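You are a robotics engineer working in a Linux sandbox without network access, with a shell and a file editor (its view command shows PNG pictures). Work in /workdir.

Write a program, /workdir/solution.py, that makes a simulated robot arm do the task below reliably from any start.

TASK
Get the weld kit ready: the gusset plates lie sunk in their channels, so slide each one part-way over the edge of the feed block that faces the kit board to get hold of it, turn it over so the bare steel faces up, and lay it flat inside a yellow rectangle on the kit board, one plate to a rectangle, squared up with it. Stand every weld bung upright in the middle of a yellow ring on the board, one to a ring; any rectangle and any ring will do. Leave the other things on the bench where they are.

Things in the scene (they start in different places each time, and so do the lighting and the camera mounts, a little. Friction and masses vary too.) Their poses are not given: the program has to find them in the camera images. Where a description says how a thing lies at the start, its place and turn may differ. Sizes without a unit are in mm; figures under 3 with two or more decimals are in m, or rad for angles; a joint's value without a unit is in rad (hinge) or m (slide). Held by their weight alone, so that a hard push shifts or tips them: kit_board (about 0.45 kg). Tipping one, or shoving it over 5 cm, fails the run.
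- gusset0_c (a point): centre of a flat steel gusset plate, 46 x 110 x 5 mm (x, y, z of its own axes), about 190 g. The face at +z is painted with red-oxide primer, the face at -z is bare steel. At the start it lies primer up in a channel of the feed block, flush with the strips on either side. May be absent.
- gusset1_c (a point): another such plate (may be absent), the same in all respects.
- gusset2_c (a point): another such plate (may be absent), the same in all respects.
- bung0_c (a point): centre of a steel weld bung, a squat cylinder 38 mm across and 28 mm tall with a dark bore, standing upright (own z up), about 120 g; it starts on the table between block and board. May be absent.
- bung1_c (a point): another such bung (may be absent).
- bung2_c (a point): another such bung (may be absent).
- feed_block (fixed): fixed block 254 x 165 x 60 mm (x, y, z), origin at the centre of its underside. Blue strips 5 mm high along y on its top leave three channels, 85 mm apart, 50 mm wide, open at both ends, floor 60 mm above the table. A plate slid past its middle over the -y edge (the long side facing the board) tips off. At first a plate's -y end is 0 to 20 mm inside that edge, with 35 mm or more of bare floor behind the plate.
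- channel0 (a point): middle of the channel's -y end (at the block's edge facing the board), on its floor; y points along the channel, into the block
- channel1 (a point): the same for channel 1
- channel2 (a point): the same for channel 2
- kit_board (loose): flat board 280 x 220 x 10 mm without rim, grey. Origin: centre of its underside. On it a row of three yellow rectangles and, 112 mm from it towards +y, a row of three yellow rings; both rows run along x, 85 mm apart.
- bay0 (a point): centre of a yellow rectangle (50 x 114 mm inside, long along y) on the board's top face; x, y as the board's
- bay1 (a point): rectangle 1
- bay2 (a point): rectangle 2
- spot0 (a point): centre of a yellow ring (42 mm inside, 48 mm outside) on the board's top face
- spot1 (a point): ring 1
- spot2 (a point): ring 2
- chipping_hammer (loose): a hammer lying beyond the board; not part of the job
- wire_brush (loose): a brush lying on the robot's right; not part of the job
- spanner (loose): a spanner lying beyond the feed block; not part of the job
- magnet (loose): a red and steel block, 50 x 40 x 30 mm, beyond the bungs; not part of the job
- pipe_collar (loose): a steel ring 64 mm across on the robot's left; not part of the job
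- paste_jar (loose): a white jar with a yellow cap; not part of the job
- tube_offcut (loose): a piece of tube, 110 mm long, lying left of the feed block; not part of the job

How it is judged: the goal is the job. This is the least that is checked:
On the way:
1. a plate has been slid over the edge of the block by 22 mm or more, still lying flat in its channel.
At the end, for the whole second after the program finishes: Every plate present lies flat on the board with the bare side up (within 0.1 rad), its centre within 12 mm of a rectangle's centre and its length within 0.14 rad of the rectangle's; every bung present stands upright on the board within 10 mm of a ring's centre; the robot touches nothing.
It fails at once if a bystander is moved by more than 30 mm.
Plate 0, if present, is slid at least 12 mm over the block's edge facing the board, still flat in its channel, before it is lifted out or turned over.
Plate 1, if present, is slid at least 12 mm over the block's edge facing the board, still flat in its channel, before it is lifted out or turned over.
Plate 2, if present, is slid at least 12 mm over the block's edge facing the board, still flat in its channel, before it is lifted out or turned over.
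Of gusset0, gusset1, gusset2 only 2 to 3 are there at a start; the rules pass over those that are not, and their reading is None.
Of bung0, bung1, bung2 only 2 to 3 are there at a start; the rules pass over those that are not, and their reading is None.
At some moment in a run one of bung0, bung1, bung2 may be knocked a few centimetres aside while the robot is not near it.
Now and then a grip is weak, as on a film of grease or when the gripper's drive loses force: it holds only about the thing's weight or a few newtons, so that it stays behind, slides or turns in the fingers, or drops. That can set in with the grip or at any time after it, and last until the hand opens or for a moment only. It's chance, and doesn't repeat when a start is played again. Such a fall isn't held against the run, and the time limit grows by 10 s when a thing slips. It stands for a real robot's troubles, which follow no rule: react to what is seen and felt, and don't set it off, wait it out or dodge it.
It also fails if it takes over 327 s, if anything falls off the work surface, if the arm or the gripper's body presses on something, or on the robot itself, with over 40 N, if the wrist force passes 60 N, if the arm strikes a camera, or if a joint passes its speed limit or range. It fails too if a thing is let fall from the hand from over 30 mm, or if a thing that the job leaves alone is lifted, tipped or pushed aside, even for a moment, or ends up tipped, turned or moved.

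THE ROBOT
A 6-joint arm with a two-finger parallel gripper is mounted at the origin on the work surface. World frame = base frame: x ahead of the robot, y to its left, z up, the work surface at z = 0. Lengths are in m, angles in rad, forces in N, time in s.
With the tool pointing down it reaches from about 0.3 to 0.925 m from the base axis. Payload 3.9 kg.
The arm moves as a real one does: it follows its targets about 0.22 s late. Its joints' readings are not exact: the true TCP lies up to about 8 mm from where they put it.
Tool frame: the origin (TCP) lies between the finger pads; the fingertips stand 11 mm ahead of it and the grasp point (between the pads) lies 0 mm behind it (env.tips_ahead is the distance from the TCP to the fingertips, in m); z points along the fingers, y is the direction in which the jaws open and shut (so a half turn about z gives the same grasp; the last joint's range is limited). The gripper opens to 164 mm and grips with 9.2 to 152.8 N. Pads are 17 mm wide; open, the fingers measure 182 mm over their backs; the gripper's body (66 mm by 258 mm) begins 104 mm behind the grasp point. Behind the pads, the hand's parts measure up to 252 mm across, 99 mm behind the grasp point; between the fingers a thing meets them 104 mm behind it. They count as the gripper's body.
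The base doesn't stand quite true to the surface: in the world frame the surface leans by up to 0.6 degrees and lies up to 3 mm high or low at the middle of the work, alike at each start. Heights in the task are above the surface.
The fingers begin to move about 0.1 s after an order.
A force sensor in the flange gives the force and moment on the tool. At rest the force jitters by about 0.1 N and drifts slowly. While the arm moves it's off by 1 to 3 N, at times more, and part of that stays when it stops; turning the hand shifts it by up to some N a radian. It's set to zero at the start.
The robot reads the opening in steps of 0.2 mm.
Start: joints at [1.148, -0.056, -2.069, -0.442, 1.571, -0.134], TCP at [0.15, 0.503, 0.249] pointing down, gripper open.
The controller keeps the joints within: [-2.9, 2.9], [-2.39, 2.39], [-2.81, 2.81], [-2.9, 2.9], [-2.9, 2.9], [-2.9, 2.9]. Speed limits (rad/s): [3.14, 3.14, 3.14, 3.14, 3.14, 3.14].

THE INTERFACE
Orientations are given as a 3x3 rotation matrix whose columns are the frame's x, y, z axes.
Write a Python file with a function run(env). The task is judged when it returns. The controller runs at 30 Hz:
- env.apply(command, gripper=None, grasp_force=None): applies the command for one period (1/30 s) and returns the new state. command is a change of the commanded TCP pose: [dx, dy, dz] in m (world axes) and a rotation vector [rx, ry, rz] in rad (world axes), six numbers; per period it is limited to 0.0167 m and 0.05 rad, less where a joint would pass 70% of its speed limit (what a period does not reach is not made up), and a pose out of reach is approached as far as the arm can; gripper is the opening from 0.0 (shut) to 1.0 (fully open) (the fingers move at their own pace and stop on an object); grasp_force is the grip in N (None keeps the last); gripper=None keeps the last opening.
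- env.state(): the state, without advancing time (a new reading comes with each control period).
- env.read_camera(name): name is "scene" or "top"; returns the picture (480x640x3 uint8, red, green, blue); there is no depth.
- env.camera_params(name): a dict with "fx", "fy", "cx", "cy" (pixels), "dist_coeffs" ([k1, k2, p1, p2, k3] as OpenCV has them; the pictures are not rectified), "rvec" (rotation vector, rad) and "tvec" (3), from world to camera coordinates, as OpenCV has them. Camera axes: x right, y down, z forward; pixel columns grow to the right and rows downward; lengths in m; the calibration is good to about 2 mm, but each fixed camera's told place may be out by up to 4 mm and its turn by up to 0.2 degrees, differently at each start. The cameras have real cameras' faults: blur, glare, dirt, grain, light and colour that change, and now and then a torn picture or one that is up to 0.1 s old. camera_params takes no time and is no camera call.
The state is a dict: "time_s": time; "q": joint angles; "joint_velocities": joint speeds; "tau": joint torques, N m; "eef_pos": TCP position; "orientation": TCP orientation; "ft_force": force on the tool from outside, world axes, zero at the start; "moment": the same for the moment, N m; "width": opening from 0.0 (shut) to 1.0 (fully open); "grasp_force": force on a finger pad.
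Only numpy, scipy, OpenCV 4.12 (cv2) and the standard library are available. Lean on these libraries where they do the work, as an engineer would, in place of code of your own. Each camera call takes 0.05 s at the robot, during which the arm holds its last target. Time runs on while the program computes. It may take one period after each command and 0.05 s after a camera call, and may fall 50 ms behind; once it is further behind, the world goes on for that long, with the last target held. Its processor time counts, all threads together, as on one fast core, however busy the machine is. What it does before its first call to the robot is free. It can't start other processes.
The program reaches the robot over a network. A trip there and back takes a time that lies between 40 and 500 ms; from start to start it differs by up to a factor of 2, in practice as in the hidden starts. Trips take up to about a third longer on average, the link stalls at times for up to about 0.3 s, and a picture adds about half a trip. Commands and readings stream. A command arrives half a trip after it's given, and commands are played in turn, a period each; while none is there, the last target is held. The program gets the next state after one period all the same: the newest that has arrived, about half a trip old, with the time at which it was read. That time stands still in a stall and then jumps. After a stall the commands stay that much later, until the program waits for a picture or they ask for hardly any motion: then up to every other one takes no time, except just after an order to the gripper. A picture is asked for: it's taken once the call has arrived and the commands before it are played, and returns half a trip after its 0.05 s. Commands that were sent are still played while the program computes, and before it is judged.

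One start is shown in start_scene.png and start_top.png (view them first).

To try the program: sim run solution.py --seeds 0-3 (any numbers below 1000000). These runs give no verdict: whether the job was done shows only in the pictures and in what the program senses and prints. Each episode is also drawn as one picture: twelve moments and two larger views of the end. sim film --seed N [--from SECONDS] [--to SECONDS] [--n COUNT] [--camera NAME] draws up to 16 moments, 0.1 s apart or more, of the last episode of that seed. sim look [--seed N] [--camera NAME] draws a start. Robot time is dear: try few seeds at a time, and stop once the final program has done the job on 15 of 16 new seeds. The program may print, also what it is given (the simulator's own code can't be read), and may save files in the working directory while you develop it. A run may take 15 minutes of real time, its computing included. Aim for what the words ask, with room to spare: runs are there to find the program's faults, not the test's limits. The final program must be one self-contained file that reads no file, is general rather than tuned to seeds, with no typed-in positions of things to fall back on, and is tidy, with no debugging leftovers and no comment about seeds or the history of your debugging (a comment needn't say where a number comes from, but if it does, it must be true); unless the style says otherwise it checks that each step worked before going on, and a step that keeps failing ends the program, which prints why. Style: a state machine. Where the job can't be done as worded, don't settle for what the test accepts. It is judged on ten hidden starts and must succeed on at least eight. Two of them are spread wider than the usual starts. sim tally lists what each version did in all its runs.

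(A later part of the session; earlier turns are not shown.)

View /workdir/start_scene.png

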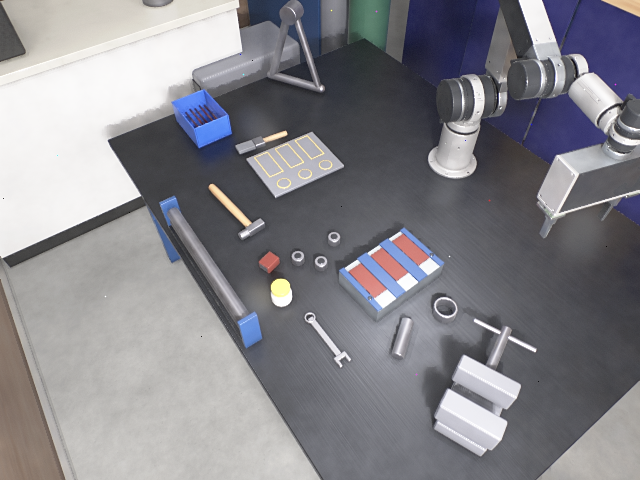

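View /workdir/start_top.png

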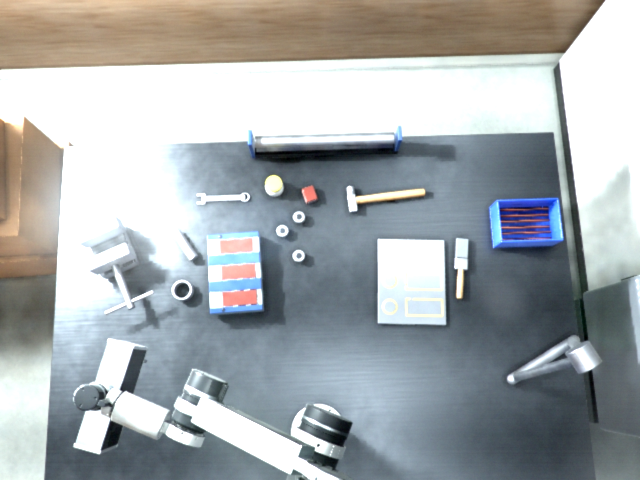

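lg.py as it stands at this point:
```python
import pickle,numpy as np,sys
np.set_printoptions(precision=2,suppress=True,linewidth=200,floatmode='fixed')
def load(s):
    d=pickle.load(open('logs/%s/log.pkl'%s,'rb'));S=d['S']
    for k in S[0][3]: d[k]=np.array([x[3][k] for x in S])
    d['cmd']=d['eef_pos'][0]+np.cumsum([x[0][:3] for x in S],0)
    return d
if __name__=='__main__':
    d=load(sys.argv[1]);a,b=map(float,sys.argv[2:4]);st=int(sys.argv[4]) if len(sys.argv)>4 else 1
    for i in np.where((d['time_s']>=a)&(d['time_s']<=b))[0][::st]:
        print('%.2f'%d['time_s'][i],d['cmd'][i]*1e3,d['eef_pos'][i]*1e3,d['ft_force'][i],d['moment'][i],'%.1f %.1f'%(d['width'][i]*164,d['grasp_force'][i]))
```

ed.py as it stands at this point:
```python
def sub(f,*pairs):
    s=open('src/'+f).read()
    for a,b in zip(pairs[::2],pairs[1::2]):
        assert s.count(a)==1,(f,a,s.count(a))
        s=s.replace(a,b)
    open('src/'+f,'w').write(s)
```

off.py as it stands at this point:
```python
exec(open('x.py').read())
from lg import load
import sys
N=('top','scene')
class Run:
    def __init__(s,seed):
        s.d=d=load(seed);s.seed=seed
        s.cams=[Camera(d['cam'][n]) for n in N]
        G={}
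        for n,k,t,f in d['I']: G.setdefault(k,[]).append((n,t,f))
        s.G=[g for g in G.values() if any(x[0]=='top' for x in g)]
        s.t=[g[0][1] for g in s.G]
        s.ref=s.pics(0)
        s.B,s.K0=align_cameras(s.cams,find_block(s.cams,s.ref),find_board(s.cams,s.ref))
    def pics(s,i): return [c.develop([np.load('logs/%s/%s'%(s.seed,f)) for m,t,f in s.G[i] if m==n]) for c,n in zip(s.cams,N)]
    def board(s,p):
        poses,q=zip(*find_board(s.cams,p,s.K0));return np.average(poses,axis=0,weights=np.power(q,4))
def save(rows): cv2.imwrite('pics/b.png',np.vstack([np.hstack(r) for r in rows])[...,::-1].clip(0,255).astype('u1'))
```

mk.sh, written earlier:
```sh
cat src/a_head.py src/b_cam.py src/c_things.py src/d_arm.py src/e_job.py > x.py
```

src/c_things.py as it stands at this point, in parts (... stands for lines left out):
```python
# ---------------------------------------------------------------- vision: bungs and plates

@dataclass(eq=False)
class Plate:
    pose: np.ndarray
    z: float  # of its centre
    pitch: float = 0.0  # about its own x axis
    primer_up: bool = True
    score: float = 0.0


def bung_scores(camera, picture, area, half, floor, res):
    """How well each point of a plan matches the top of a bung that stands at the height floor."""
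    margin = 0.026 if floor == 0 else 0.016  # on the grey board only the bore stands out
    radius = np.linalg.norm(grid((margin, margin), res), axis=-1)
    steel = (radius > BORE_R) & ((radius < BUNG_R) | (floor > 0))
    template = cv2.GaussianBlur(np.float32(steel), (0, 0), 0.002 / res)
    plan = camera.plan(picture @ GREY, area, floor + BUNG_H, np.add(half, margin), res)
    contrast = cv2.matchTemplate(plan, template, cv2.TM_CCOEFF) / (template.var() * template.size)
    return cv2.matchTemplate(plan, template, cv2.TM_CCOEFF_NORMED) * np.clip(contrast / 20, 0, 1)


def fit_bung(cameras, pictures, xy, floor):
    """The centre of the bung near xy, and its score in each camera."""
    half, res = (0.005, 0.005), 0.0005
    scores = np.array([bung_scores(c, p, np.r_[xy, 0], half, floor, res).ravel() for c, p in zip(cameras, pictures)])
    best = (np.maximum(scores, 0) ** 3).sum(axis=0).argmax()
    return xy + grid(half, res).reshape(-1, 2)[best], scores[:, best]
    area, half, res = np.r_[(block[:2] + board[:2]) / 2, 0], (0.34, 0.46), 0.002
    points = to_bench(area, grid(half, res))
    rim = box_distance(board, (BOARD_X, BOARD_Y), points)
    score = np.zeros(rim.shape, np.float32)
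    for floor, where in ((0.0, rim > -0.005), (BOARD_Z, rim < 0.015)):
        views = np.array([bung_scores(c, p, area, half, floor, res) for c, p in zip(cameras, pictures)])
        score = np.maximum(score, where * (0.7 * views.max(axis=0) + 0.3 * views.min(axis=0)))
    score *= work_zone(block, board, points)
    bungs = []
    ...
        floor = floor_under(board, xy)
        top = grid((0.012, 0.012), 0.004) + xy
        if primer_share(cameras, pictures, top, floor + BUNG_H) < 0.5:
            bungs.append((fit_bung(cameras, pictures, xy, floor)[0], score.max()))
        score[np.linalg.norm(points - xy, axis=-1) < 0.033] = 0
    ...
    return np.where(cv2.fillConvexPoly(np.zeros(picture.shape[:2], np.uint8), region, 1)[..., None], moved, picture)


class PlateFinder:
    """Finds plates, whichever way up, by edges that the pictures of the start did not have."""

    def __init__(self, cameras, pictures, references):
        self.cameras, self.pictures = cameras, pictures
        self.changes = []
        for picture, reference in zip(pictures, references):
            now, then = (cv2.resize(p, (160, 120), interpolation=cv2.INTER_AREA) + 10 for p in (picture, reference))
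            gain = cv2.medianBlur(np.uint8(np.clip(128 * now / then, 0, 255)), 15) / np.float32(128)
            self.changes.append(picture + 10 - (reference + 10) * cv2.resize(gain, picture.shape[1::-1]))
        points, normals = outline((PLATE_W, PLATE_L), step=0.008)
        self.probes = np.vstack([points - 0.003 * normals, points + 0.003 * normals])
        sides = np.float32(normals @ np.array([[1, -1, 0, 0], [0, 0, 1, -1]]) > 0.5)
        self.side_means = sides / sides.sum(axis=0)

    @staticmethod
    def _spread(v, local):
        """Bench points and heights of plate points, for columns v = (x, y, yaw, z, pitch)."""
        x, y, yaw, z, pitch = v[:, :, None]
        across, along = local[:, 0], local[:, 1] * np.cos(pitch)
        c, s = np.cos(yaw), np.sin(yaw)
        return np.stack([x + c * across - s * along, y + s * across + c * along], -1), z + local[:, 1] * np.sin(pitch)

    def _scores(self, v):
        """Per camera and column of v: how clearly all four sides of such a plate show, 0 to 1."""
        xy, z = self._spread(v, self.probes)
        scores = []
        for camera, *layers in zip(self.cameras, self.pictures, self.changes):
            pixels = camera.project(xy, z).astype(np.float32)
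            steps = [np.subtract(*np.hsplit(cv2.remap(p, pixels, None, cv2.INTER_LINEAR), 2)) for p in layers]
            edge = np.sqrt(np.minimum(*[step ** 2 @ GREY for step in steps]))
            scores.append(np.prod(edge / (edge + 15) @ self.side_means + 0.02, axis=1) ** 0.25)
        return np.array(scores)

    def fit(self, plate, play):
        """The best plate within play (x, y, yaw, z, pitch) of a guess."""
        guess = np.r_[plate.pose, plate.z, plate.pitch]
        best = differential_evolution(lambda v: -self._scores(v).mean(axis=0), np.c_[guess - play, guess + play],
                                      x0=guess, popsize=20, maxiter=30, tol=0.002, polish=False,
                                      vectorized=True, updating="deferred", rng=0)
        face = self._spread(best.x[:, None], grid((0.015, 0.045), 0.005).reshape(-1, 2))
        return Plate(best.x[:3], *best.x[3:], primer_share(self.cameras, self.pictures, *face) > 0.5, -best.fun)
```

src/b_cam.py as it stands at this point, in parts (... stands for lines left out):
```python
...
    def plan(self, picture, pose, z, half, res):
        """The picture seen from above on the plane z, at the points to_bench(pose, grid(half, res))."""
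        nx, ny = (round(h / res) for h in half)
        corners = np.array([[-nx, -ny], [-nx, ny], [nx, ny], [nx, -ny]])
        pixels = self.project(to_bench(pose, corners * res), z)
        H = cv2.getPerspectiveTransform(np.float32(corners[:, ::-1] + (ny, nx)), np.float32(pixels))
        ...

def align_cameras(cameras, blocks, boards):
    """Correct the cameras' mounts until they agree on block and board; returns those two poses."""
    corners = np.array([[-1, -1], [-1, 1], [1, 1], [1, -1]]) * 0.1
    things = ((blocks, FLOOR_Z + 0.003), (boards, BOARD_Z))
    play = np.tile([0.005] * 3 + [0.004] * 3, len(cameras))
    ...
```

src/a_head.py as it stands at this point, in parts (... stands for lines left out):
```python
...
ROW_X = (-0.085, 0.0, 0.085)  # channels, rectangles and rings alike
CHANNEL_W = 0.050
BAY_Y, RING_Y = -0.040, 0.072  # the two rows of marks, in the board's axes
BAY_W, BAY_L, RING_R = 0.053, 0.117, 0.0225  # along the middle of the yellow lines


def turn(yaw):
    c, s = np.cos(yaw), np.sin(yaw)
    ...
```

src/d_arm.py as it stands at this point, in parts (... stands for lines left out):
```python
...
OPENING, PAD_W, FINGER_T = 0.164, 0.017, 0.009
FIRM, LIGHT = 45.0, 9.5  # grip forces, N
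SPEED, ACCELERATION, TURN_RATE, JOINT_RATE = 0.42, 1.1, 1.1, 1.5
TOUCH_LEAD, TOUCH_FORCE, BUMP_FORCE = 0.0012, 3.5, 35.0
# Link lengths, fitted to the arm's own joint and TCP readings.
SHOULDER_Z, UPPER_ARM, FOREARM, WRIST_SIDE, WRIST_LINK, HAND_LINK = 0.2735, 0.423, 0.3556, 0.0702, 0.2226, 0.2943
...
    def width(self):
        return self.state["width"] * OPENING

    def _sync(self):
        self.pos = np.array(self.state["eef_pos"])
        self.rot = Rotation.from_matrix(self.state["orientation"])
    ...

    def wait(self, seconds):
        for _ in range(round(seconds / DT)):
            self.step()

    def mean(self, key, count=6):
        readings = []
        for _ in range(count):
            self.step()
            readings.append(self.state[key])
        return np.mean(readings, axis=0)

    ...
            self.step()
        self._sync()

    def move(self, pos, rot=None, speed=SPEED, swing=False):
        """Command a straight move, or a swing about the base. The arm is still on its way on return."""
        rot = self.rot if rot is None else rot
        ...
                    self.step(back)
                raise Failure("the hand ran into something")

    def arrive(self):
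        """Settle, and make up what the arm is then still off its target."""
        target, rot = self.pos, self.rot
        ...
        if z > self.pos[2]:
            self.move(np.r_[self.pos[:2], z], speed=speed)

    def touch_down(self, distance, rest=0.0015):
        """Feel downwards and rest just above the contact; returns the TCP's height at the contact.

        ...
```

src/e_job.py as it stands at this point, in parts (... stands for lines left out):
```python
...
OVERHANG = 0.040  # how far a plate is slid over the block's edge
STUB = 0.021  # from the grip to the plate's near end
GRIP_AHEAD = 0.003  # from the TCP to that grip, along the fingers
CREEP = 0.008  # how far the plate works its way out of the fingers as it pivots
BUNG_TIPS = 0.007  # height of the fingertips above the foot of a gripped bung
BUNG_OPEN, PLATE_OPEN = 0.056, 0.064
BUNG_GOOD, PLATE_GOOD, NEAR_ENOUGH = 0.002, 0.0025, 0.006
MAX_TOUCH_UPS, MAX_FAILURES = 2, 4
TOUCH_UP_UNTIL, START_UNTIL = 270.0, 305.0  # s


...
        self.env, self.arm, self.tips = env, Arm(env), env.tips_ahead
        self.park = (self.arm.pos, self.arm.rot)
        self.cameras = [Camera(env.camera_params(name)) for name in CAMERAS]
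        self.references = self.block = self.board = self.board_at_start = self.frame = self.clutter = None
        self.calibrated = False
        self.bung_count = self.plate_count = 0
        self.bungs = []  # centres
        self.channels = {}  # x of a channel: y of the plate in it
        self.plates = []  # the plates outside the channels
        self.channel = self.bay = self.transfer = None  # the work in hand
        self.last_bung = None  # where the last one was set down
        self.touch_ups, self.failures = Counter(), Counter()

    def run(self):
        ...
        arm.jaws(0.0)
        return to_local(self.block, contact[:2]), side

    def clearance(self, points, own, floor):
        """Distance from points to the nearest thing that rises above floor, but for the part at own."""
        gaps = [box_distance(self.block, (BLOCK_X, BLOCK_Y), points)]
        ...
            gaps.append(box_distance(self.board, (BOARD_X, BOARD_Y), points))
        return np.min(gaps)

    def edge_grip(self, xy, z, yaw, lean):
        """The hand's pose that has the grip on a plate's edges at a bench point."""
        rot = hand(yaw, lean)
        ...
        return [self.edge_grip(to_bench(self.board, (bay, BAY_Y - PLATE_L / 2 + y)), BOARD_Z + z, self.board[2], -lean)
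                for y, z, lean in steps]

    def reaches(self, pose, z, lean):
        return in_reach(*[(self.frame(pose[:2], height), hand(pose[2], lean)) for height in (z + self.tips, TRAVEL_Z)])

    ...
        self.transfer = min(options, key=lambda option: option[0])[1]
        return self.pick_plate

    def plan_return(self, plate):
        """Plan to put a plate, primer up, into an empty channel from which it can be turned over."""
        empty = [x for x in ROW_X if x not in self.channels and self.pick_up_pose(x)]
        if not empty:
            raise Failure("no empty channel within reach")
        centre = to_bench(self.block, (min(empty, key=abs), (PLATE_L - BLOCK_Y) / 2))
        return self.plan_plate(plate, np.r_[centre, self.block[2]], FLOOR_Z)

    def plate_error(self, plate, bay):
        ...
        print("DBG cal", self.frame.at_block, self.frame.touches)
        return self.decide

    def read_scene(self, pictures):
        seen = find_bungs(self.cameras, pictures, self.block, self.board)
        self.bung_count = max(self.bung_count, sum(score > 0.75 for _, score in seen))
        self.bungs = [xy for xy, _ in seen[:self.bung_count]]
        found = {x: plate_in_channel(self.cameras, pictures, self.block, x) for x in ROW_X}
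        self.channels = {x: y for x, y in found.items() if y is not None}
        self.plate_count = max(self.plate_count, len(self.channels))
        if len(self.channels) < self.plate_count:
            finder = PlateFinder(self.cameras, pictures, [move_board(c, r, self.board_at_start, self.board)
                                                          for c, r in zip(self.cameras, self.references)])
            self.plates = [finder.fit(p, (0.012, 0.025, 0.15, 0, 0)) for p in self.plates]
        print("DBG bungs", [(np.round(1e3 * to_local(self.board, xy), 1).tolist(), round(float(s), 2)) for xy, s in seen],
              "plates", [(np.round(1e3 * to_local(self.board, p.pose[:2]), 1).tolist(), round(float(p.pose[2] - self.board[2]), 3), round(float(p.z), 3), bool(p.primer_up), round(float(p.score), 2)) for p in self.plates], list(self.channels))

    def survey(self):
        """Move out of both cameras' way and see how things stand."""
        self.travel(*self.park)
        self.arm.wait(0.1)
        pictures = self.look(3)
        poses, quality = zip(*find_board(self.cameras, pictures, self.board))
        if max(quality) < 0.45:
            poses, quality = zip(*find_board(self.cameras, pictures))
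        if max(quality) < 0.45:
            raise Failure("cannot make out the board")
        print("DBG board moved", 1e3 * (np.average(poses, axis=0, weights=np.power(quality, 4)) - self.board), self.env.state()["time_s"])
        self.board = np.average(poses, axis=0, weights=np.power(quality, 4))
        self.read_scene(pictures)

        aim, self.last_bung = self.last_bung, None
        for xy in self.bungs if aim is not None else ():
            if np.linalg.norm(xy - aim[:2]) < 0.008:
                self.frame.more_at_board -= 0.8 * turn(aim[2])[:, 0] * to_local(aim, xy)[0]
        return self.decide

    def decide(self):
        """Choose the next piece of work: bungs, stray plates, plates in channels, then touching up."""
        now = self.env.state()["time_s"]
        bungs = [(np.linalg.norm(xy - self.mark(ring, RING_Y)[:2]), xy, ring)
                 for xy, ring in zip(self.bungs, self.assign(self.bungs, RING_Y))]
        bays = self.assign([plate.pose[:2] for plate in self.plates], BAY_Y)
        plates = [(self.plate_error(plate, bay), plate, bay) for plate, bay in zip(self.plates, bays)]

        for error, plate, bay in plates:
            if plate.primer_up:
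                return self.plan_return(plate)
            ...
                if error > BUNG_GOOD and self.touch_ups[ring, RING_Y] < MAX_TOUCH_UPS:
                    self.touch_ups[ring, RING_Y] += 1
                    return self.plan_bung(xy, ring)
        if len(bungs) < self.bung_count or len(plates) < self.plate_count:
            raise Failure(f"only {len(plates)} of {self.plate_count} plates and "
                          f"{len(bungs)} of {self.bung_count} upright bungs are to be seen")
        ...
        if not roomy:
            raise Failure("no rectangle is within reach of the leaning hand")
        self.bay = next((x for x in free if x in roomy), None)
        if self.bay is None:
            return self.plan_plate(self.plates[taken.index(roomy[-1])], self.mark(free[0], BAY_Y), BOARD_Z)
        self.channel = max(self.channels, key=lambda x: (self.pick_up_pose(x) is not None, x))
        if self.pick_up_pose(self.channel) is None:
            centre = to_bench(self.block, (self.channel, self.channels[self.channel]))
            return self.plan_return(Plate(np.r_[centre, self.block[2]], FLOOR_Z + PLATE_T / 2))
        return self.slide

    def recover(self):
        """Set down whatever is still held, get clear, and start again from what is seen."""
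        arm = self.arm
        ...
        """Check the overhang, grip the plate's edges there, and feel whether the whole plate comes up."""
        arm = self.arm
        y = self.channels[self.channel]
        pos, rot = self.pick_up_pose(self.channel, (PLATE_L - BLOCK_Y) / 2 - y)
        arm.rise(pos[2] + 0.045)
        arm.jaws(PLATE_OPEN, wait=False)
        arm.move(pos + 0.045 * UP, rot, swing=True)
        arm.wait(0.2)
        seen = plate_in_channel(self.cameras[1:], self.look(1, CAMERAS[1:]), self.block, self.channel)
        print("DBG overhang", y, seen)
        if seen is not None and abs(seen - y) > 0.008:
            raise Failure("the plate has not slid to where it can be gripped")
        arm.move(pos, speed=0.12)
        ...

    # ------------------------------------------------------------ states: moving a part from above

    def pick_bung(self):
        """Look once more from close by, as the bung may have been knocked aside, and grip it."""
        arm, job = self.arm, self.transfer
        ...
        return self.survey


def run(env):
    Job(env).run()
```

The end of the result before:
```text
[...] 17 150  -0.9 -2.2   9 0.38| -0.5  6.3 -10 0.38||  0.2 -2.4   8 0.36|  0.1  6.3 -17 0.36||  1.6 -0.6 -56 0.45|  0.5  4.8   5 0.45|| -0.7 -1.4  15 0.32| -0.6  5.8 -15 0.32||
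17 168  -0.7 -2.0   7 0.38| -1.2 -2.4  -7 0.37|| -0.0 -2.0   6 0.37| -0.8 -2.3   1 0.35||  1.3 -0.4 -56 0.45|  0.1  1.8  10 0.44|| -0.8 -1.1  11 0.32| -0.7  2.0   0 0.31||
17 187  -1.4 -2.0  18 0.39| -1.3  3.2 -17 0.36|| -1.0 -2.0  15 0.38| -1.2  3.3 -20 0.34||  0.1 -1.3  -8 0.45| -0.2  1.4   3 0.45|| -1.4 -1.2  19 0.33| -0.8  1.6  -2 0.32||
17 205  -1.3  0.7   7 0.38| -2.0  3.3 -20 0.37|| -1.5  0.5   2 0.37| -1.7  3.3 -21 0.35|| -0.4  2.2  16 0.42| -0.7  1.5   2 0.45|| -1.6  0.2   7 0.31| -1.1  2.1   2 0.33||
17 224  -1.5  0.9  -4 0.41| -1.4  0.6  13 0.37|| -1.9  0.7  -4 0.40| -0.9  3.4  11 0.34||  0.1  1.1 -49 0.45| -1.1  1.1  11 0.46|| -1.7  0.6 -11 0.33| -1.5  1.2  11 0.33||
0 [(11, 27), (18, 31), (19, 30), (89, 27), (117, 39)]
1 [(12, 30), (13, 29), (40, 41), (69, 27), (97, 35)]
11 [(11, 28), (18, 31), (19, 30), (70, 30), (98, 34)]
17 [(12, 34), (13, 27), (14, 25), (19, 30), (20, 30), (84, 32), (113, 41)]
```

```bash
cd /workdir; python3 lg.py 0 114.3 117.6 3 | cut -c1-90
```

```text
114.30 [496.83 325.95  69.09] [497.25 326.85  83.44] [-1.37  0.43  0.33] [0.04 0.07 0.00] 
114.42 [496.83 325.95  69.09] [497.00 326.62  75.10] [-0.98  0.63 -0.79] [0.04 0.07 0.00] 
114.52 [496.83 325.95  69.09] [497.06 326.57  72.10] [-1.22  0.14  0.59] [ 0.02  0.05 -0.0
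114.62 [496.83 325.95  69.09] [497.13 326.55  70.88] [-0.45  0.83 -0.58] [ 0.03  0.04 -0.0
114.72 [496.83 325.95  69.09] [497.13 326.51  70.34] [-0.74  0.45 -0.01] [ 0.04  0.03 -0.0
114.82 [496.83 325.95  69.09] [497.10 326.46  70.06] [-0.81  0.41 -0.07] [0.02 0.04 0.01] 
114.92 [496.83 325.95  69.09] [497.06 326.43  69.91] [-0.67  0.84  0.14] [ 0.04  0.04 -0.0
115.00 [496.83 325.95  68.49] [497.04 326.41  69.83] [-0.81  0.60  0.01] [0.04 0.05 0.01] 
115.12 [496.83 325.95  67.89] [497.01 326.39  69.76] [-0.80  0.81  0.20] [ 0.06  0.04 -0.0
115.20 [496.83 325.95  67.55] [497.01 326.39  69.67] [-1.00  1.20  0.41] [ 0.05  0.04 -0.0
115.32 [496.83 325.95  67.26] [497.00 326.39  69.25] [-0.66  1.05  0.24] [ 0.04  0.06 -0.0
115.40 [496.83 325.95  66.76] [496.98 326.37  68.84] [-0.66  0.67  0.10] [ 0.04  0.05 -0.0
115.52 [496.83 325.95  66.32] [496.96 326.37  68.37] [-1.01  0.48  0.32] [ 0.04  0.04 -0.0
115.62 [496.83 325.95  65.96] [496.98 326.37  68.00] [-0.74  0.84 -0.10] [ 0.04  0.03 -0.0
115.72 [496.83 325.95  65.57] [496.98 326.37  67.59] [-0.29 -0.02 -0.16] [0.02 0.02 0.01] 
115.82 [496.83 325.95  65.14] [496.97 326.37  67.16] [-0.61  0.13  0.01] [0.02 0.04 0.01] 
115.92 [496.83 325.95  64.73] [496.97 326.37  66.77] [-0.47  0.43 -0.24] [0.01 0.04 0.01] 
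116.02 [496.83 325.95  64.34] [496.97 326.37  66.37] [-0.59  0.44 -0.13] [ 0.03  0.04 -0.0
116.12 [496.83 325.95  63.99] [496.98 326.37  65.96] [-0.62 -0.22 -0.25] [0.02 0.04 0.01] 
116.16 [496.83 325.95  63.61] [496.97 326.37  65.78] [-1.00 -0.04 -0.15] [ 0.02  0.04 -0.0
116.16 [496.83 325.95  63.61] [496.97 326.37  65.78] [-1.00 -0.04 -0.15] [ 0.02  0.04 -0.0
116.42 [496.83 325.95  66.10] [497.06 326.41  65.57] [-15.60  -7.70  21.79] [-2.13  4.20  
116.52 [496.83 325.95  66.10] [497.07 326.42  65.56] [-16.91  -8.72  24.56] [-2.37  4.66  
116.62 [496.83 325.95  66.10] [497.09 326.42  65.53] [-20.81  -9.82  29.65] [-2.84  5.63  
116.72 [496.37 322.10  66.11] [497.09 326.42  65.54] [-20.82 -10.29  29.18] [-2.89  5.71  
116.76 [495.68 316.33  66.12] [497.04 326.40  65.59] [-12.67  -5.50  18.83] [-1.56  3.33  
116.92 [494.98 310.55  66.13] [496.93 325.61  65.77] [-1.16  0.20  0.44] [0.06 0.04 0.00] 
117.02 [494.29 304.78  66.14] [496.60 323.62  65.88] [-0.41  1.28 -0.02] [0.09 0.03 0.01] 
117.12 [493.60 299.00  66.15] [495.90 320.06  65.91] [-2.21  1.29 -0.30] [0.05 0.06 0.01] 
117.22 [492.90 293.23  66.16] [495.52 315.46  66.27] [-1.74  0.84 -0.30] [ 0.12  0.05 -0.0
117.31 [492.21 287.45  66.18] [495.02 310.64  66.46] [-0.61  0.93 -1.26] [ 0.12  0.04 -0.0
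117.42 [491.52 281.68  66.19] [494.37 304.61  66.61] [-1.12  0.45 -0.56] [ 0.10  0.05 -0.0
117.52 [491.05 277.83  66.19] [493.73 298.94  66.69] [-1.28  0.80 -1.09] [ 0.09  0.01 -0.0
```

```bash
cd /workdir; python3 - <<'E'
from ed import sub
s=open('src/c_things.py').read()
s=s[:s.index('class PlateFinder')]+'''class PlateFinder:
    """Finds plates outside the channels by what has changed since the pictures of the start."""

    RIM, NORMALS = outline((PLATE_W, PLATE_L), step=0.008)
    FACE = grid((0.015, 0.045), 0.015).reshape(-1, 2)

    def __init__(self, cameras, pictures, references):
        self.cameras, self.pictures = cameras, pictures
        self.changes, self.primer = [], []
        for picture, reference in zip(pictures, references):
            now, then = (cv2.resize(p, (160, 120), interpolation=cv2.INTER_AREA) + 10 for p in (picture, reference))
            gain = cv2.medianBlur(np.uint8(np.clip(128 * now / then, 0, 255)), 15) / np.float32(128)
            self.changes.append(picture + 10 - (reference + 10) * cv2.resize(gain, picture.shape[1::-1]))
            self.primer.append(np.clip(redness(cv2.blur(picture, (3, 3))) / 20 - 0.5, 0, 1))
        sides = np.float32(self.NORMALS @ np.array([[1, -1, 0, 0], [0, 0, 1, -1]]) > 0.5)
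        self.side_means = sides / sides.sum(axis=0)

    def _pixels(self, v, local):
        """Per camera, where points of a plate appear, for columns v = (x, y, yaw, z, pitch)."""
        x, y, yaw, z, pitch = v[:, :, None]
        across, along = local[:, 0], local[:, 1] * np.cos(pitch)
        c, s = np.cos(yaw), np.sin(yaw)
        xy = np.stack([x + c * across - s * along, y + s * across + c * along], axis=-1)
        top = z + 0.002 + local[:, 1] * np.sin(pitch)
        return [camera.project(xy, top).astype(np.float32) for camera in self.cameras]

    def _edges(self, v):
        """How clearly all four sides of such plates show as new edges, 0 to 1."""
        probes = np.vstack([self.RIM + offset * self.NORMALS for offset in (-0.003, 0.0, 0.003)])
        views = []
        for pixels, *layers in zip(self._pixels(v, probes), self.pictures, self.changes):
            steps = [np.diff(np.hsplit(cv2.remap(p, pixels, None, cv2.INTER_LINEAR), 3), axis=0) for p in layers]
            edge = np.sqrt(np.minimum(*[step ** 2 @ GREY for step in steps])).mean(axis=0)
            views.append(np.prod(edge / (edge + 15) @ self.side_means + 0.02, axis=1) ** 0.25)
        return favour_clearest(views)

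    def _red(self, v, local):
        return favour_clearest([cv2.remap(primer, pixels, None, cv2.INTER_LINEAR).mean(axis=1)
                                for primer, pixels in zip(self.primer, self._pixels(v, local))])

    def _primed(self, v):
        """How exactly such plates cover a patch of primer, 0 to 1."""
        inside = np.vstack([self.FACE, self.RIM - 0.004 * self.NORMALS])
        return self._red(v, inside) - 0.6 * self._red(v, self.RIM + 0.005 * self.NORMALS)

    def fit(self, plate, play):
        """The best plate within play (x, y, yaw, z, pitch) of a guess."""
        guess = np.r_[plate.pose, plate.z, plate.pitch]
        score = self._primed if plate.primer_up else self._edges
        best = differential_evolution(lambda v: -score(v), np.c_[guess - play, guess + play], x0=guess, popsize=20,
                                      maxiter=50, tol=0.002, polish=False, vectorized=True, updating="deferred", rng=0)
        return Plate(best.x[:3], *best.x[3:], self._red(best.x[:, None], self.FACE)[0] > 0.5, -best.fun)

    def search(self, area, allowed):
        """The likeliest plate that lies anyhow, with its centre at points that allowed(xy, z) passes."""
        half, res = (0.45, 0.45), 0.003
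        points = to_bench(area, grid(half, res))
        edges = []
        for layers in zip(self.pictures, self.changes):
            slopes = [(cv2.Sobel(p, -1, 1, 0) ** 2 + cv2.Sobel(p, -1, 0, 1) ** 2) @ GREY for p in layers]
            edge = np.sqrt(np.minimum(*slopes)) / 8
            edges.append(edge / (edge + 10))
        new_primer = [primer * (change @ RED > 15) for primer, change in zip(self.primer, self.changes)]
        w, n = round(PLATE_W / 2 / res), round(PLATE_L / 2 / res)
        reds, bares = [], []
        for z in (0.003, 0.013, 0.025, 0.045, 0.066):
            red = np.mean([c.plan(p, area, z, half, res) for c, p in zip(self.cameras, new_primer)], axis=0)
            red = cv2.GaussianBlur(red, (0, 0), 0.02 / res) * allowed(points, z)
            reds.append(Plate(np.r_[points.reshape(-1, 2)[red.argmax()], 0], z, score=red.max()))
        for z, yaw in product((0.005, 0.014, 0.025), np.arange(-18, 18) * np.pi / 36):
            pose = np.r_[area[:2], yaw]
            plan = np.mean([c.plan(e, pose, z, half, res) for c, e in zip(self.cameras, edges)], axis=0)
            long, short = cv2.blur(plan, (2 * n - 1, 1)), cv2.blur(plan, (1, 2 * w - 1))
            sides = np.roll(long, w, 0) * np.roll(long, -w, 0) * np.roll(short, n, 1) * np.roll(short, -n, 1)
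            score = np.sqrt(np.sqrt(np.abs(sides))) - cv2.blur(plan, (2 * n - 7, 2 * w - 7))
            peaks = np.argwhere((score == cv2.dilate(score, np.ones((9, 9)))) & (score > 0.05))
            centres = to_bench(pose, peaks * res - half)
            keep = allowed(centres, z)
            bares += [Plate(np.r_[xy, yaw], z, 0.0, False, score[i, j]) for xy, (i, j) in zip(centres[keep], peaks[keep])]

        red = max(reds, key=lambda p: p.score)
        fits = [self.fit(red, (0.03, 0.03, 2.0, 0.03, 1.3))] if red.score > 0.15 else []
        bares.sort(key=lambda p: -p.score)
        while bares and len(fits) < 4:
            guess = bares[0]
            fits.append(self.fit(guess, (0.01, 0.01, 0.12, 0.01, 0.4)))
            bares = [p for p in bares if np.linalg.norm(p.pose[:2] - guess.pose[:2]) > 0.012]
        return max(fits, key=lambda p: p.score, default=None)


'''
open('src/c_things.py','w').write(s)
sub('c_things.py','def bung_scores(','''def favour_clearest(views):
    """Merge the cameras' scores so that one blinded camera does not hide a thing."""
    return 0.7 * np.max(views, axis=0) + 0.3 * np.min(views, axis=0)


def without_block(camera, picture, block):
    """A grey picture with the block painted out, so that a bung against it still looks like a ring."""
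    corners = to_bench(block, CORNERS * (BLOCK_X / 2 + 0.002, BLOCK_Y / 2 + 0.002))
    hull = cv2.convexHull(np.int32(np.round(np.vstack([camera.project(corners, z) for z in (0.04, 0.067)]))))
    mask = cv2.fillConvexPoly(np.zeros(picture.shape[:2], np.uint8), hull, 1)
    grey = picture @ GREY
    front = to_bench(block, grid((BLOCK_X / 2, 0.015), 0.005) - (0, BLOCK_Y / 2 + 0.025))
    return np.where(mask, np.median(camera.sample(grey, front, FLOOR_Z)), grey)


def bung_scores(''',
'def bung_scores(camera, picture,','def bung_scores(camera, grey,','camera.plan(picture @ GREY, area, floor','camera.plan(grey, area, floor',
'def fit_bung(cameras, pictures,','def fit_bung(cameras, greys,','.ravel() for c, p in zip(cameras, pictures)])','.ravel() for c, p in zip(cameras, greys)])',
'''    score = np.zeros(rim.shape, np.float32)
''','''    score = np.zeros(rim.shape, np.float32)
    greys = [without_block(c, p, block) for c, p in zip(cameras, pictures)]
''','''np.array([bung_scores(c, p, area, half, floor, res) for c, p in zip(cameras, pictures)])''','[bung_scores(c, p, area, half, floor, res) for c, p in zip(cameras, greys)]',
'(0.7 * views.max(axis=0) + 0.3 * views.min(axis=0))','favour_clearest(views)','fit_bung(cameras, pictures, xy','fit_bung(cameras, greys, xy',
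'np.array([[-1, -1], [-1, 1], [1, 1], [1, -1]])','CORNERS')
sub('b_cam.py','np.array([[-1, -1], [-1, 1], [1, 1], [1, -1]]) * 0.1','0.1 * CORNERS','np.array([[-nx, -ny], [-nx, ny], [nx, ny], [nx, -ny]])','CORNERS * (nx, ny)')
sub('a_head.py','''yellow lines
''','''yellow lines
CORNERS = np.array([[-1, -1], [-1, 1], [1, 1], [1, -1]])
''')
s=open('src/d_arm.py').read()
s=s[:s.index('    def arrive')]+s[s.index('    def rise'):]
s=s[:s.index('    def touch_down')]+'''    def feel_down(self, distance, rest=0.0015):
        """Feel downwards and rest just above the contact; returns the TCP's height there, or None.

        The command never leads the reading by more than TOUCH_LEAD, which bounds the force however
        late the readings come.
        """
        self.settle()
        idle = 0.0 if self.pressing else self.mean("ft_force", 3)[2]
        lowest = self.pos[2] - distance
        for _ in range(round((2.0 + distance / 0.001) / DT)):
            z = self.state["eef_pos"][2]
            if self.state["ft_force"][2] - idle > TOUCH_FORCE:
                self.step(np.r_[self.pos[:2], z + rest])
                return z
            if z < lowest:
                break
            self.step(self.pos - UP * np.clip(self.pos[2] - z + TOUCH_LEAD, 0, 0.006 * DT))
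        return None

    def touch_down(self, distance, rest=0.0015):
        z = self.feel_down(distance, rest)
        if z is None:
            raise Failure("felt no surface where one should be")
        return z

'''+s[s.index('    def jaws'):]
open('src/d_arm.py','w').write(s)
sub('d_arm.py','0.0012, 3.5','0.001, 4.0','''            self.step()
        self._sync()''','''            self.step()
        if not self.pressing:
            self._sync()''','    def _sync(self','''    @property
    def pressing(self):
        return np.linalg.norm(self.state["ft_force"]) > 10.0

    def _sync(self''')
s=open('src/e_job.py').read()
def rep(a,b,new):
    global s
    s=s[:s.index(a)]+new+s[s.index(b):]
rep('@dataclass\nclass Transfer','class Job','''@dataclass
class Site:
    """Where a part is gripped from above, or set down."""
    pose: np.ndarray  # of the hand
    z: float  # of the part's underside
    lean: float

    @property
    def rot(self):
        return hand(self.pose[2], self.lean)


''')
rep('    def clearance','    def edge_grip','''    def clearance(self, points, z, own):
        """Distance from points to the nearest thing that rises above z, but for the part centred at own."""
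        gaps = [np.linalg.norm(points - b, axis=1) - BUNG_R for b in self.bungs if np.linalg.norm(b - own) > 0.001]
        gaps += [box_distance(p.pose, (PLATE_W, PLATE_L), points) for p in self.plates
                 if np.linalg.norm(p.pose[:2] - own) > 0.001 and p.z + abs(p.pitch) * PLATE_L / 2 > z]
        gaps.append(cdist(points, self.clutter).min(axis=1, initial=1.0))
        if z < FLOOR_Z + 0.002:
            gaps.append(box_distance(self.block, (BLOCK_X, BLOCK_Y), points))
        if z < BOARD_Z / 2:
            gaps.append(np.maximum(box_distance(self.board, (BOARD_X, BOARD_Y), points), 0.001))
        return np.min(gaps)

    def finger_room(self, site, opening, own):
        tips = np.vstack([CORNERS * (opening / 2 + t, PAD_W / 2) for t in (0, FINGER_T)])
        return min(self.clearance(to_bench(site.pose, tips), site.z, own), 0.015)

''')
rep('    def reaches','    def plan_return','''    def reaches(self, site):
        return in_reach(*[(self.frame(site.pose[:2], z), site.rot) for z in (site.z + self.tips, TRAVEL_Z)])

    # ------------------------------------------------------------ planning

    def plan_bung(self, xy, ring):
        """Choose the jaws' directions with the most room at both ends, and a lean that is in reach."""
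        self.count_move(ring, RING_Y)
        # A bung shows the arm's offset best along the jaws, so their direction varies from ring to ring.
        liked = self.board[2] - (np.pi / 2 if ring else 0.0)

        def best(spot, lean):
            sites = [Site(np.r_[spot, yaw], floor_under(self.board, spot), lean)
                     for yaw in self.board[2] + np.arange(-10, 4) * np.pi / 12]
            rated = [(self.finger_room(site, BUNG_OPEN, xy), site) for site in sites if self.reaches(site)]
            rated = [(room - 0.002 * abs(site.pose[2] - liked), site) for room, site in rated if room > 0]
            return max(rated, key=lambda r: r[0], default=(0, None))[1]

        for lean in LEANS:
            self.source, self.target = best(xy, lean), best(self.mark(ring, RING_Y)[:2], lean)
            if self.source and self.target:
                self.plate = None
                return self.pick_bung
        raise Failure("no way to get the fingers round a bung")

    def plan_plate(self, plate, target, z):
        """Plan to move a plate the way up that it lies, gripped as near its middle as there is room."""
        for lean in LEANS:
            options = []
            for shift, a, b in product((0.0, 0.018, -0.018, 0.035, -0.035), (0, -np.pi), (0, -np.pi)):
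                here, there = np.r_[plate.pose[:2], wrap(plate.pose[2], np.pi) + a], target + (0, 0, b)
                pitch = plate.pitch * np.cos(here[2] - plate.pose[2])
                source = Site(np.r_[to_bench(here, (0, shift * np.cos(pitch))), here[2]],
                              plate.z - PLATE_T / 2 + shift * np.sin(pitch), lean + 0.7 * pitch)
                goal = Site(np.r_[to_bench(there, (0, shift)), there[2]], z, lean)
                room = self.finger_room(source, PLATE_OPEN, plate.pose[:2])
                if room > 0 and self.reaches(source) and self.reaches(goal):
                    cost = 20 * abs(shift) - 150 * room + abs(there[2] - here[2]) + 0.3 * abs(there[2])
                    options.append((cost, source, goal))
            if options:
                _, self.source, self.target = min(options, key=lambda option: option[0])
                self.plate = plate
                return self.pick_plate
        raise Failure("no way to get the fingers round a plate")

    def plan_to_bay(self, plate, bay):
        self.count_move(bay, BAY_Y)
        return self.plan_plate(plate, self.mark(bay, BAY_Y), BOARD_Z)

    def count_move(self, *mark):
        self.moves[mark] += 1
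        if self.moves[mark] > MAX_MOVES:
            raise Failure("a part will not go into its place")

''')
rep('    def read_scene','    def survey','''    def read_scene(self, pictures):
        self.pictures = pictures
        seen = find_bungs(self.cameras, pictures, self.block, self.board)
        if not self.calibrated:
            self.bung_count = sum(score > 0.72 for _, score in seen)
        self.bung_count = max(self.bung_count, sum(score > 0.8 for _, score in seen))
        self.bungs = [xy for xy, _ in seen[:self.bung_count]]
        found = {x: plate_in_channel(self.cameras, pictures, self.block, x) for x in ROW_X}
        self.channels = {x: y for x, y in found.items() if y is not None}
        self.plate_count = max(self.plate_count, len(self.channels))
        self.plates = self.track_plates(self.plate_count - len(self.channels))
        print("DBG bungs", [(np.round(1e3 * to_local(self.board, xy), 1).tolist(), round(float(s), 2)) for xy, s in seen], "plates", [(np.round(1e3 * to_local(self.board, p.pose[:2]), 1).tolist(), round(float(p.pose[2] - self.board[2]), 3), round(float(p.z), 3), round(float(p.pitch), 2), bool(p.primer_up), round(float(p.score), 2)) for p in self.plates], list(self.channels))

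    def track_plates(self, count):
        """The plates outside the channels: where they were left, or else wherever they are found."""
        if not count:
            return []
        references = [move_board(c, r, self.board_at_start, self.board) for c, r in zip(self.cameras, self.references)]
        finder = PlateFinder(self.cameras, self.pictures, references)
        left = [plate for plate in self.plates if not plate.primer_up]
        fits = [finder.fit(plate, (0.010, 0.020, 0.12, 0, 0)) for plate in left]
        seen = [fit for fit in fits if fit.score > PLATE_SEEN and not fit.primer_up]
        unseen = [plate for plate, fit in zip(left, fits) if fit not in seen]

        def allowed(xy, z):
            on_block = box_distance(self.block, (BLOCK_X, BLOCK_Y), xy) < 0
            free = on_block == (z > FLOOR_Z)
            for plate in seen:
                free &= np.linalg.norm(xy - plate.pose[:2], axis=-1) > 0.02
            return free

        while len(seen) < count:
            stray = finder.search(np.r_[(self.block[:2] + self.board[:2]) / 2, 0], allowed)
            print("DBG stray", stray)
            if stray is None or stray.score < PLATE_SEEN:
                break
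            seen.append(stray)
            unseen = [plate for plate in unseen if np.linalg.norm(plate.pose[:2] - stray.pose[:2]) > 0.04]
        if unseen and len(seen) < count:
            self.say("cannot make out a plate: taking it to lie where it was left")
        return (seen + unseen)[:count]

''')
rep('        aim, self.last_bung','        if len(bungs) < self.bung_count','''        aim, self.aim = self.aim, None
        for xy in self.bungs if aim is not None else ():
            if np.linalg.norm(xy - aim[:2]) < NEAR_ENOUGH:
                self.frame.more_at_board -= turn(aim[2]) @ (to_local(aim, xy) * (0.9, 0.4))
        return self.decide

    def decide(self):
        """Choose the next piece of work: stray plates, bungs, plates in channels, then touching up."""
        bungs = [(np.linalg.norm(xy - self.mark(ring, RING_Y)[:2]), xy, ring)
                 for xy, ring in zip(self.bungs, self.assign(self.bungs, RING_Y))]
        bays = self.assign([plate.pose[:2] for plate in self.plates], BAY_Y)
        plates = [(self.plate_error(plate, bay), plate, bay) for plate, bay in zip(self.plates, bays)]

        for error, plate, bay in sorted(plates, key=lambda p: -p[0]):
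            if plate.primer_up:
                return self.plan_return(plate)
            if error > NEAR_ENOUGH + 0.002:
                return self.plan_to_bay(plate, bay)
        for error, xy, ring in sorted(bungs, key=lambda b: b[0]):
            if error > NEAR_ENOUGH:
                return self.plan_bung(xy, ring)
        if self.channels and len(self.channels) + len(plates) == self.plate_count:
            return self.plan_turn_over(bays)

        if not self.channels and self.env.state()["time_s"] < TOUCH_UP_UNTIL:
            for error, plate, bay in plates:
                if error > PLATE_GOOD and (bay, BAY_Y) not in self.touched_up:
                    self.touched_up.add((bay, BAY_Y))
                    return self.plan_to_bay(plate, bay)
            for error, xy, ring in bungs:
                if error > BUNG_GOOD and (ring, RING_Y) not in self.touched_up:
                    self.touched_up.add((ring, RING_Y))
                    return self.plan_bung(xy, ring)
''')
rep('        if self.bay is None:','    def recover','''        if self.bay is None:
            return self.plan_to_bay(self.plates[taken.index(roomy[-1])], free[0])
        self.channel = max(self.channels, key=lambda x: (self.pick_up_pose(x) is not None, x))
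        return self.slide

''')
rep('    def pick_bung','def run(env)','''    def bung_in_sight(self, picture):
        """Whether the scene camera, which looks in under the hand, shows the bung that is to be picked."""
        camera, xy = self.cameras[1], self.source.pose[:2]
        seen, (score,) = fit_bung([camera], [without_block(camera, picture, self.block)], xy, self.source.z)
        return score > 0.55 and np.linalg.norm(seen - xy) < 0.0045

    def pick_bung(self):
        """Look once more from close by, as the bung may have been knocked aside, and grip it."""
        arm, site = self.arm, self.source
        by_board = box_distance(self.board, (BOARD_X, BOARD_Y), site.pose[:2]) < BUNG_OPEN / 2 + 2 * FINGER_T
        tips = max(site.z + BUNG_TIPS, BOARD_Z + 0.004 if by_board else 0.0)
        pos = self.frame(site.pose[:2], tips + self.tip_depth(site.lean))
        self.travel(pos, site.rot, BUNG_OPEN)
        arm.wait(0.3)
        # On a second try a survey has just confirmed the bung, so it is the hand that hides it.
        if self.bung_in_sight(self.pictures[1]) and not self.failures[self.pick_bung]:
            if not any(self.bung_in_sight(*self.look(1, CAMERAS[1:])) for _ in range(3)):
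                raise Failure("the bung is no longer seen where it stood")
        arm.move(pos, speed=0.15)
        arm.settle()
        arm.grasp(2 * BUNG_R)
        return self.carry

    def pick_plate(self):
        """Grip a plate across its width, the fingertips just above what it lies on."""
        arm, site = self.arm, self.source
        on_board = box_distance(self.board, (BOARD_X, BOARD_Y), site.pose[:2]) < PLATE_OPEN / 2 + 2 * FINGER_T
        tips = max(site.z, BOARD_Z if on_board else 0.0) + PLATE_T + 0.003
        above = self.frame(site.pose[:2], tips + self.tip_depth(site.lean))
        self.travel(above, site.rot, PLATE_OPEN)
        self.descend(above)
        arm.feel_down(tips - site.z + 0.009)
        arm.wait(0.3)
        arm.grasp(PLATE_W)
        self.plates = [plate for plate in self.plates if plate is not self.plate]
        return self.carry

    def carry(self):
        """Carry the part over its place, no higher than the things on the way demand."""
        arm, source, target, plate = self.arm, self.source, self.target, self.plate
        way = np.linspace(source.pose[:2], target.pose[:2], 30)
        grip = max(arm.pos[2] - self.frame(way[0], source.z)[2], self.tip_depth(target.lean) + 0.001)
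        z = max(source.z, target.z) + 0.012
        if plate is None and self.clearance(way, BOARD_Z, way[0]) < 0.04:
            z = 0.05
        elif plate and np.linalg.norm((source.pose - target.pose) * (1, 1, PLATE_L / 2)) > 0.025:
            z = max(z, 0.05) + abs(plate.pitch) * 0.03
        arm.jaws(0.0, FIRM, wait=False)
        arm.wait(0.25)
        arm.rise(self.frame(way[0], z + grip)[2], speed=0.12)
        arm.wait(0.25)
        arm.move(self.frame(way[-1], z + grip), target.rot, speed=0.2, swing=False)
        arm.jaws(0.0, LIGHT, wait=False)
        arm.wait(0.15)
        arm.move(self.frame(way[-1], target.z + grip + 0.003), speed=0.06)
        return self.set_down

    def set_down(self):
        arm, plate = self.arm, self.plate
        arm.touch_down(0.02, rest=0.001)
        arm.wait(0.2)
        arm.release(arm.width + 0.014)
        if plate:
            centre = to_bench(self.target.pose, to_local(self.source.pose, plate.pose[:2]))
            self.plates.append(Plate(np.r_[centre, self.target.pose[2]], self.target.z + PLATE_T / 2,
                                     primer_up=plate.primer_up))
        else:
            self.aim = self.target.pose
        return self.survey


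''')
s=s.replace(', swing=False)',')')
open('src/e_job.py','w').write(s)
sub('e_job.py','CREEP = 0.008','CREEP = 0.004','0.002, 0.0025, 0.006','0.002, 0.004, 0.006','MAX_TOUCH_UPS, MAX_FAILURES = 2, 4\nTOUCH_UP_UNTIL, START_UNTIL = 270.0, 305.0  # s','LEANS = (0.0, 0.2, -0.2, 0.4, -0.4, 0.6, -0.6)  # tried in turn where the upright hand is out of reach\nMAX_MOVES, MAX_FAILURES = 7, 4\nTOUCH_UP_UNTIL = 250.0  # s',
'''        self.channel = self.bay = self.transfer = None  # the work in hand
        self.last_bung = None  # where the last one was set down
        self.touch_ups, self.failures = Counter(), Counter()''','''        self.channel = self.bay = None  # of the plate being turned over
        self.source = self.target = self.plate = None  # of the part being moved from above
        self.aim = None  # where a bung has just been set down
        self.moves, self.failures, self.touched_up = Counter(), Counter(), set()''',
'self.references = self.block = self.board = self.board_at_start = self.frame = self.clutter = None','self.references = self.pictures = None  # of the start, and the latest\n        self.block = self.board = self.board_at_start = self.frame = self.clutter = None',
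'np.r_[centre, self.block[2]], FLOOR_Z)','np.r_[centre, self.block[2]], FLOOR_Z + PLATE_T)',
'''        pos, rot = self.pick_up_pose(self.channel, (PLATE_L - BLOCK_Y) / 2 - y)
''','''        pose = self.pick_up_pose(self.channel, (PLATE_L - BLOCK_Y) / 2 - y)
        if pose is None:
            centre = to_bench(self.block, (self.channel, y))
            return self.plan_return(Plate(np.r_[centre, self.block[2]], FLOOR_Z + PLATE_T / 2))
        pos, rot = pose
''','        print("DBG overhang", y, seen)\n','')
E
sh mk.sh; cat > t5.py <<'E'
from off import *
import time
for s in sys.argv[1:]:
    r=Run(s)
    for i,t in list(enumerate(r.t))[1::2]:
        p=r.pics(i);K=r.board(p);f=PlateFinder(r.cams,p,[move_board(c,x,r.K0,K) for c,x in zip(r.cams,r.ref)])
        sc=[f.fit(Plate(np.r_[to_bench(K,(x,BAY_Y)),K[2]],.0125,primer_up=False),(0.01,0.02,0.12,0,0)).score for x in ROW_X]
        t0=time.time();st=f.search(np.r_[(r.B[:2]+K[:2])/2,0],lambda xy,z:(box_distance(r.B,(BLOCK_X,BLOCK_Y),xy)<0)==(z>FLOOR_Z));t0=time.time()-t0
        print(s,int(t),np.round(sc,2),st and (np.round(to_local(K,st.pose[:2])*1e3),round(st.z*1e3),np.round([st.pitch,st.score],2),bool(st.primer_up)),'%.1fs'%t0,np.round([b[1] for b in find_bungs(r.cams,p,r.B,K)],2))
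E
OMP_NUM_THREADS=1 python3 t5.py 0 1 11 17
```

```text
0 38 [0.25 0.29 0.25] (array([ -1.00, -43.00]), 12, array([-0.23,  0.31]), False) 1.6s [0.92 0.89 0.88]
0 67 [0.28 0.26 0.26] (array([-86.00, -39.00]), 10, array([-0.15,  0.31]), False) 1.5s [0.92 0.90 0.90]
0 110 [0.25 0.26 0.59] (array([ 86.00, -32.00]), 15, array([-0.02,  0.60]), False) 1.4s [0.91 0.90 0.89]
0 154 [0.30 0.58 0.58] (array([ 87.00, -35.00]), 11, array([-0.06,  0.60]), False) 1.3s [0.92 0.90 0.89]
0 189 [0.29 0.58 0.56] (array([ -1.00, -40.00]), 12, array([-0.03,  0.59]), False) 1.5s [0.90 0.90 0.89]
0 217 [0.29 0.58 0.56] (array([  0.00, -40.00]), 12, array([-0.03,  0.58]), False) 1.4s [0.90 0.90 0.88]
1 44 [0.24 0.28 0.24] (array([ -0.00, -37.00]), 16, array([-0.16,  0.30]), False) 1.4s [0.90 0.84]
1 90 [0.24 0.29 0.53] (array([ 87.00, -37.00]), 13, array([-0.03,  0.54]), False) 1.4s [0.84 0.84]
1 134 [0.20 0.54 0.53] (array([  2.00, -43.00]), 13, array([-0.01,  0.55]), False) 1.4s [0.85 0.83 0.72]
1 169 [0.29 0.54 0.52] (array([  1.00, -43.00]), 14, array([-0.01,  0.55]), False) 1.4s [0.85 0.82 0.72]
1 203 [0.31 0.52 0.52] (array([  2.00, -38.00]), 12, array([0.03, 0.53]), False) 1.2s [0.86 0.86 0.72]
1 234 [0.31 0.52 0.54] (array([ 86.00, -38.00]), 12, array([0.00, 0.55]), False) 1.2s [0.85 0.84 0.72]
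1 251 [0.31 0.53 0.54] (array([ 86.00, -38.00]), 11, array([-0.00,  0.55]), False) 1.3s [0.86 0.85 0.72]
1 256 [0.31 0.53 0.54] (array([ 87.00, -38.00]), 11, array([-0.00,  0.55]), False) 1.3s [0.86 0.85 0.72]
11 32 [0.43 0.43 0.17] (array([-61.00, 519.00]), 60, array([-0.07,  0.98]), True) 1.2s [0.93 0.91]
11 63 [0.16 0.42 0.35] (array([-61.00, 521.00]), 61, array([-0.03,  0.99]), True) 1.3s [0.91 0.91]
11 119 [0.14 0.46 0.58] (array([ 87.00, -34.00]), 13, array([-0.02,  0.58]), False) 1.3s [0.92 0.90]
11 154 [0.21 0.57 0.55] (array([ -1.00, -40.00]), 17, array([-0.08,  0.57]), False) 1.4s [0.92 0.91]
11 187 [0.15 0.37 0.46] (array([ 87.00, -40.00]), 15, array([-0.09,  0.49]), False) 1.7s [0.93 0.91]
17 42 [0.14 0.11 0.16] (array([87.00, 89.00]), 14, array([-0.26,  0.26]), False) 1.4s [0.95 0.91]
17 76 [0.13 0.15 0.14] (array([56.00, 23.00]), 12, array([-0.09,  0.19]), False) 1.3s [0.96 0.95]
17 135 [0.12 0.47 0.46] (array([  1.00, -37.00]), 9, array([-0.06,  0.49]), False) 1.4s [0.95 0.95]
17 168 [0.17 0.46 0.47] (array([ 85.00, -42.00]), 9, array([-0.04,  0.47]), False) 1.6s [0.95 0.95]
17 205 [0.19 0.46 0.45] (array([ -1.00, -38.00]), 12, array([-0.01,  0.46]), False) 1.2s [0.94 0.94]
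```

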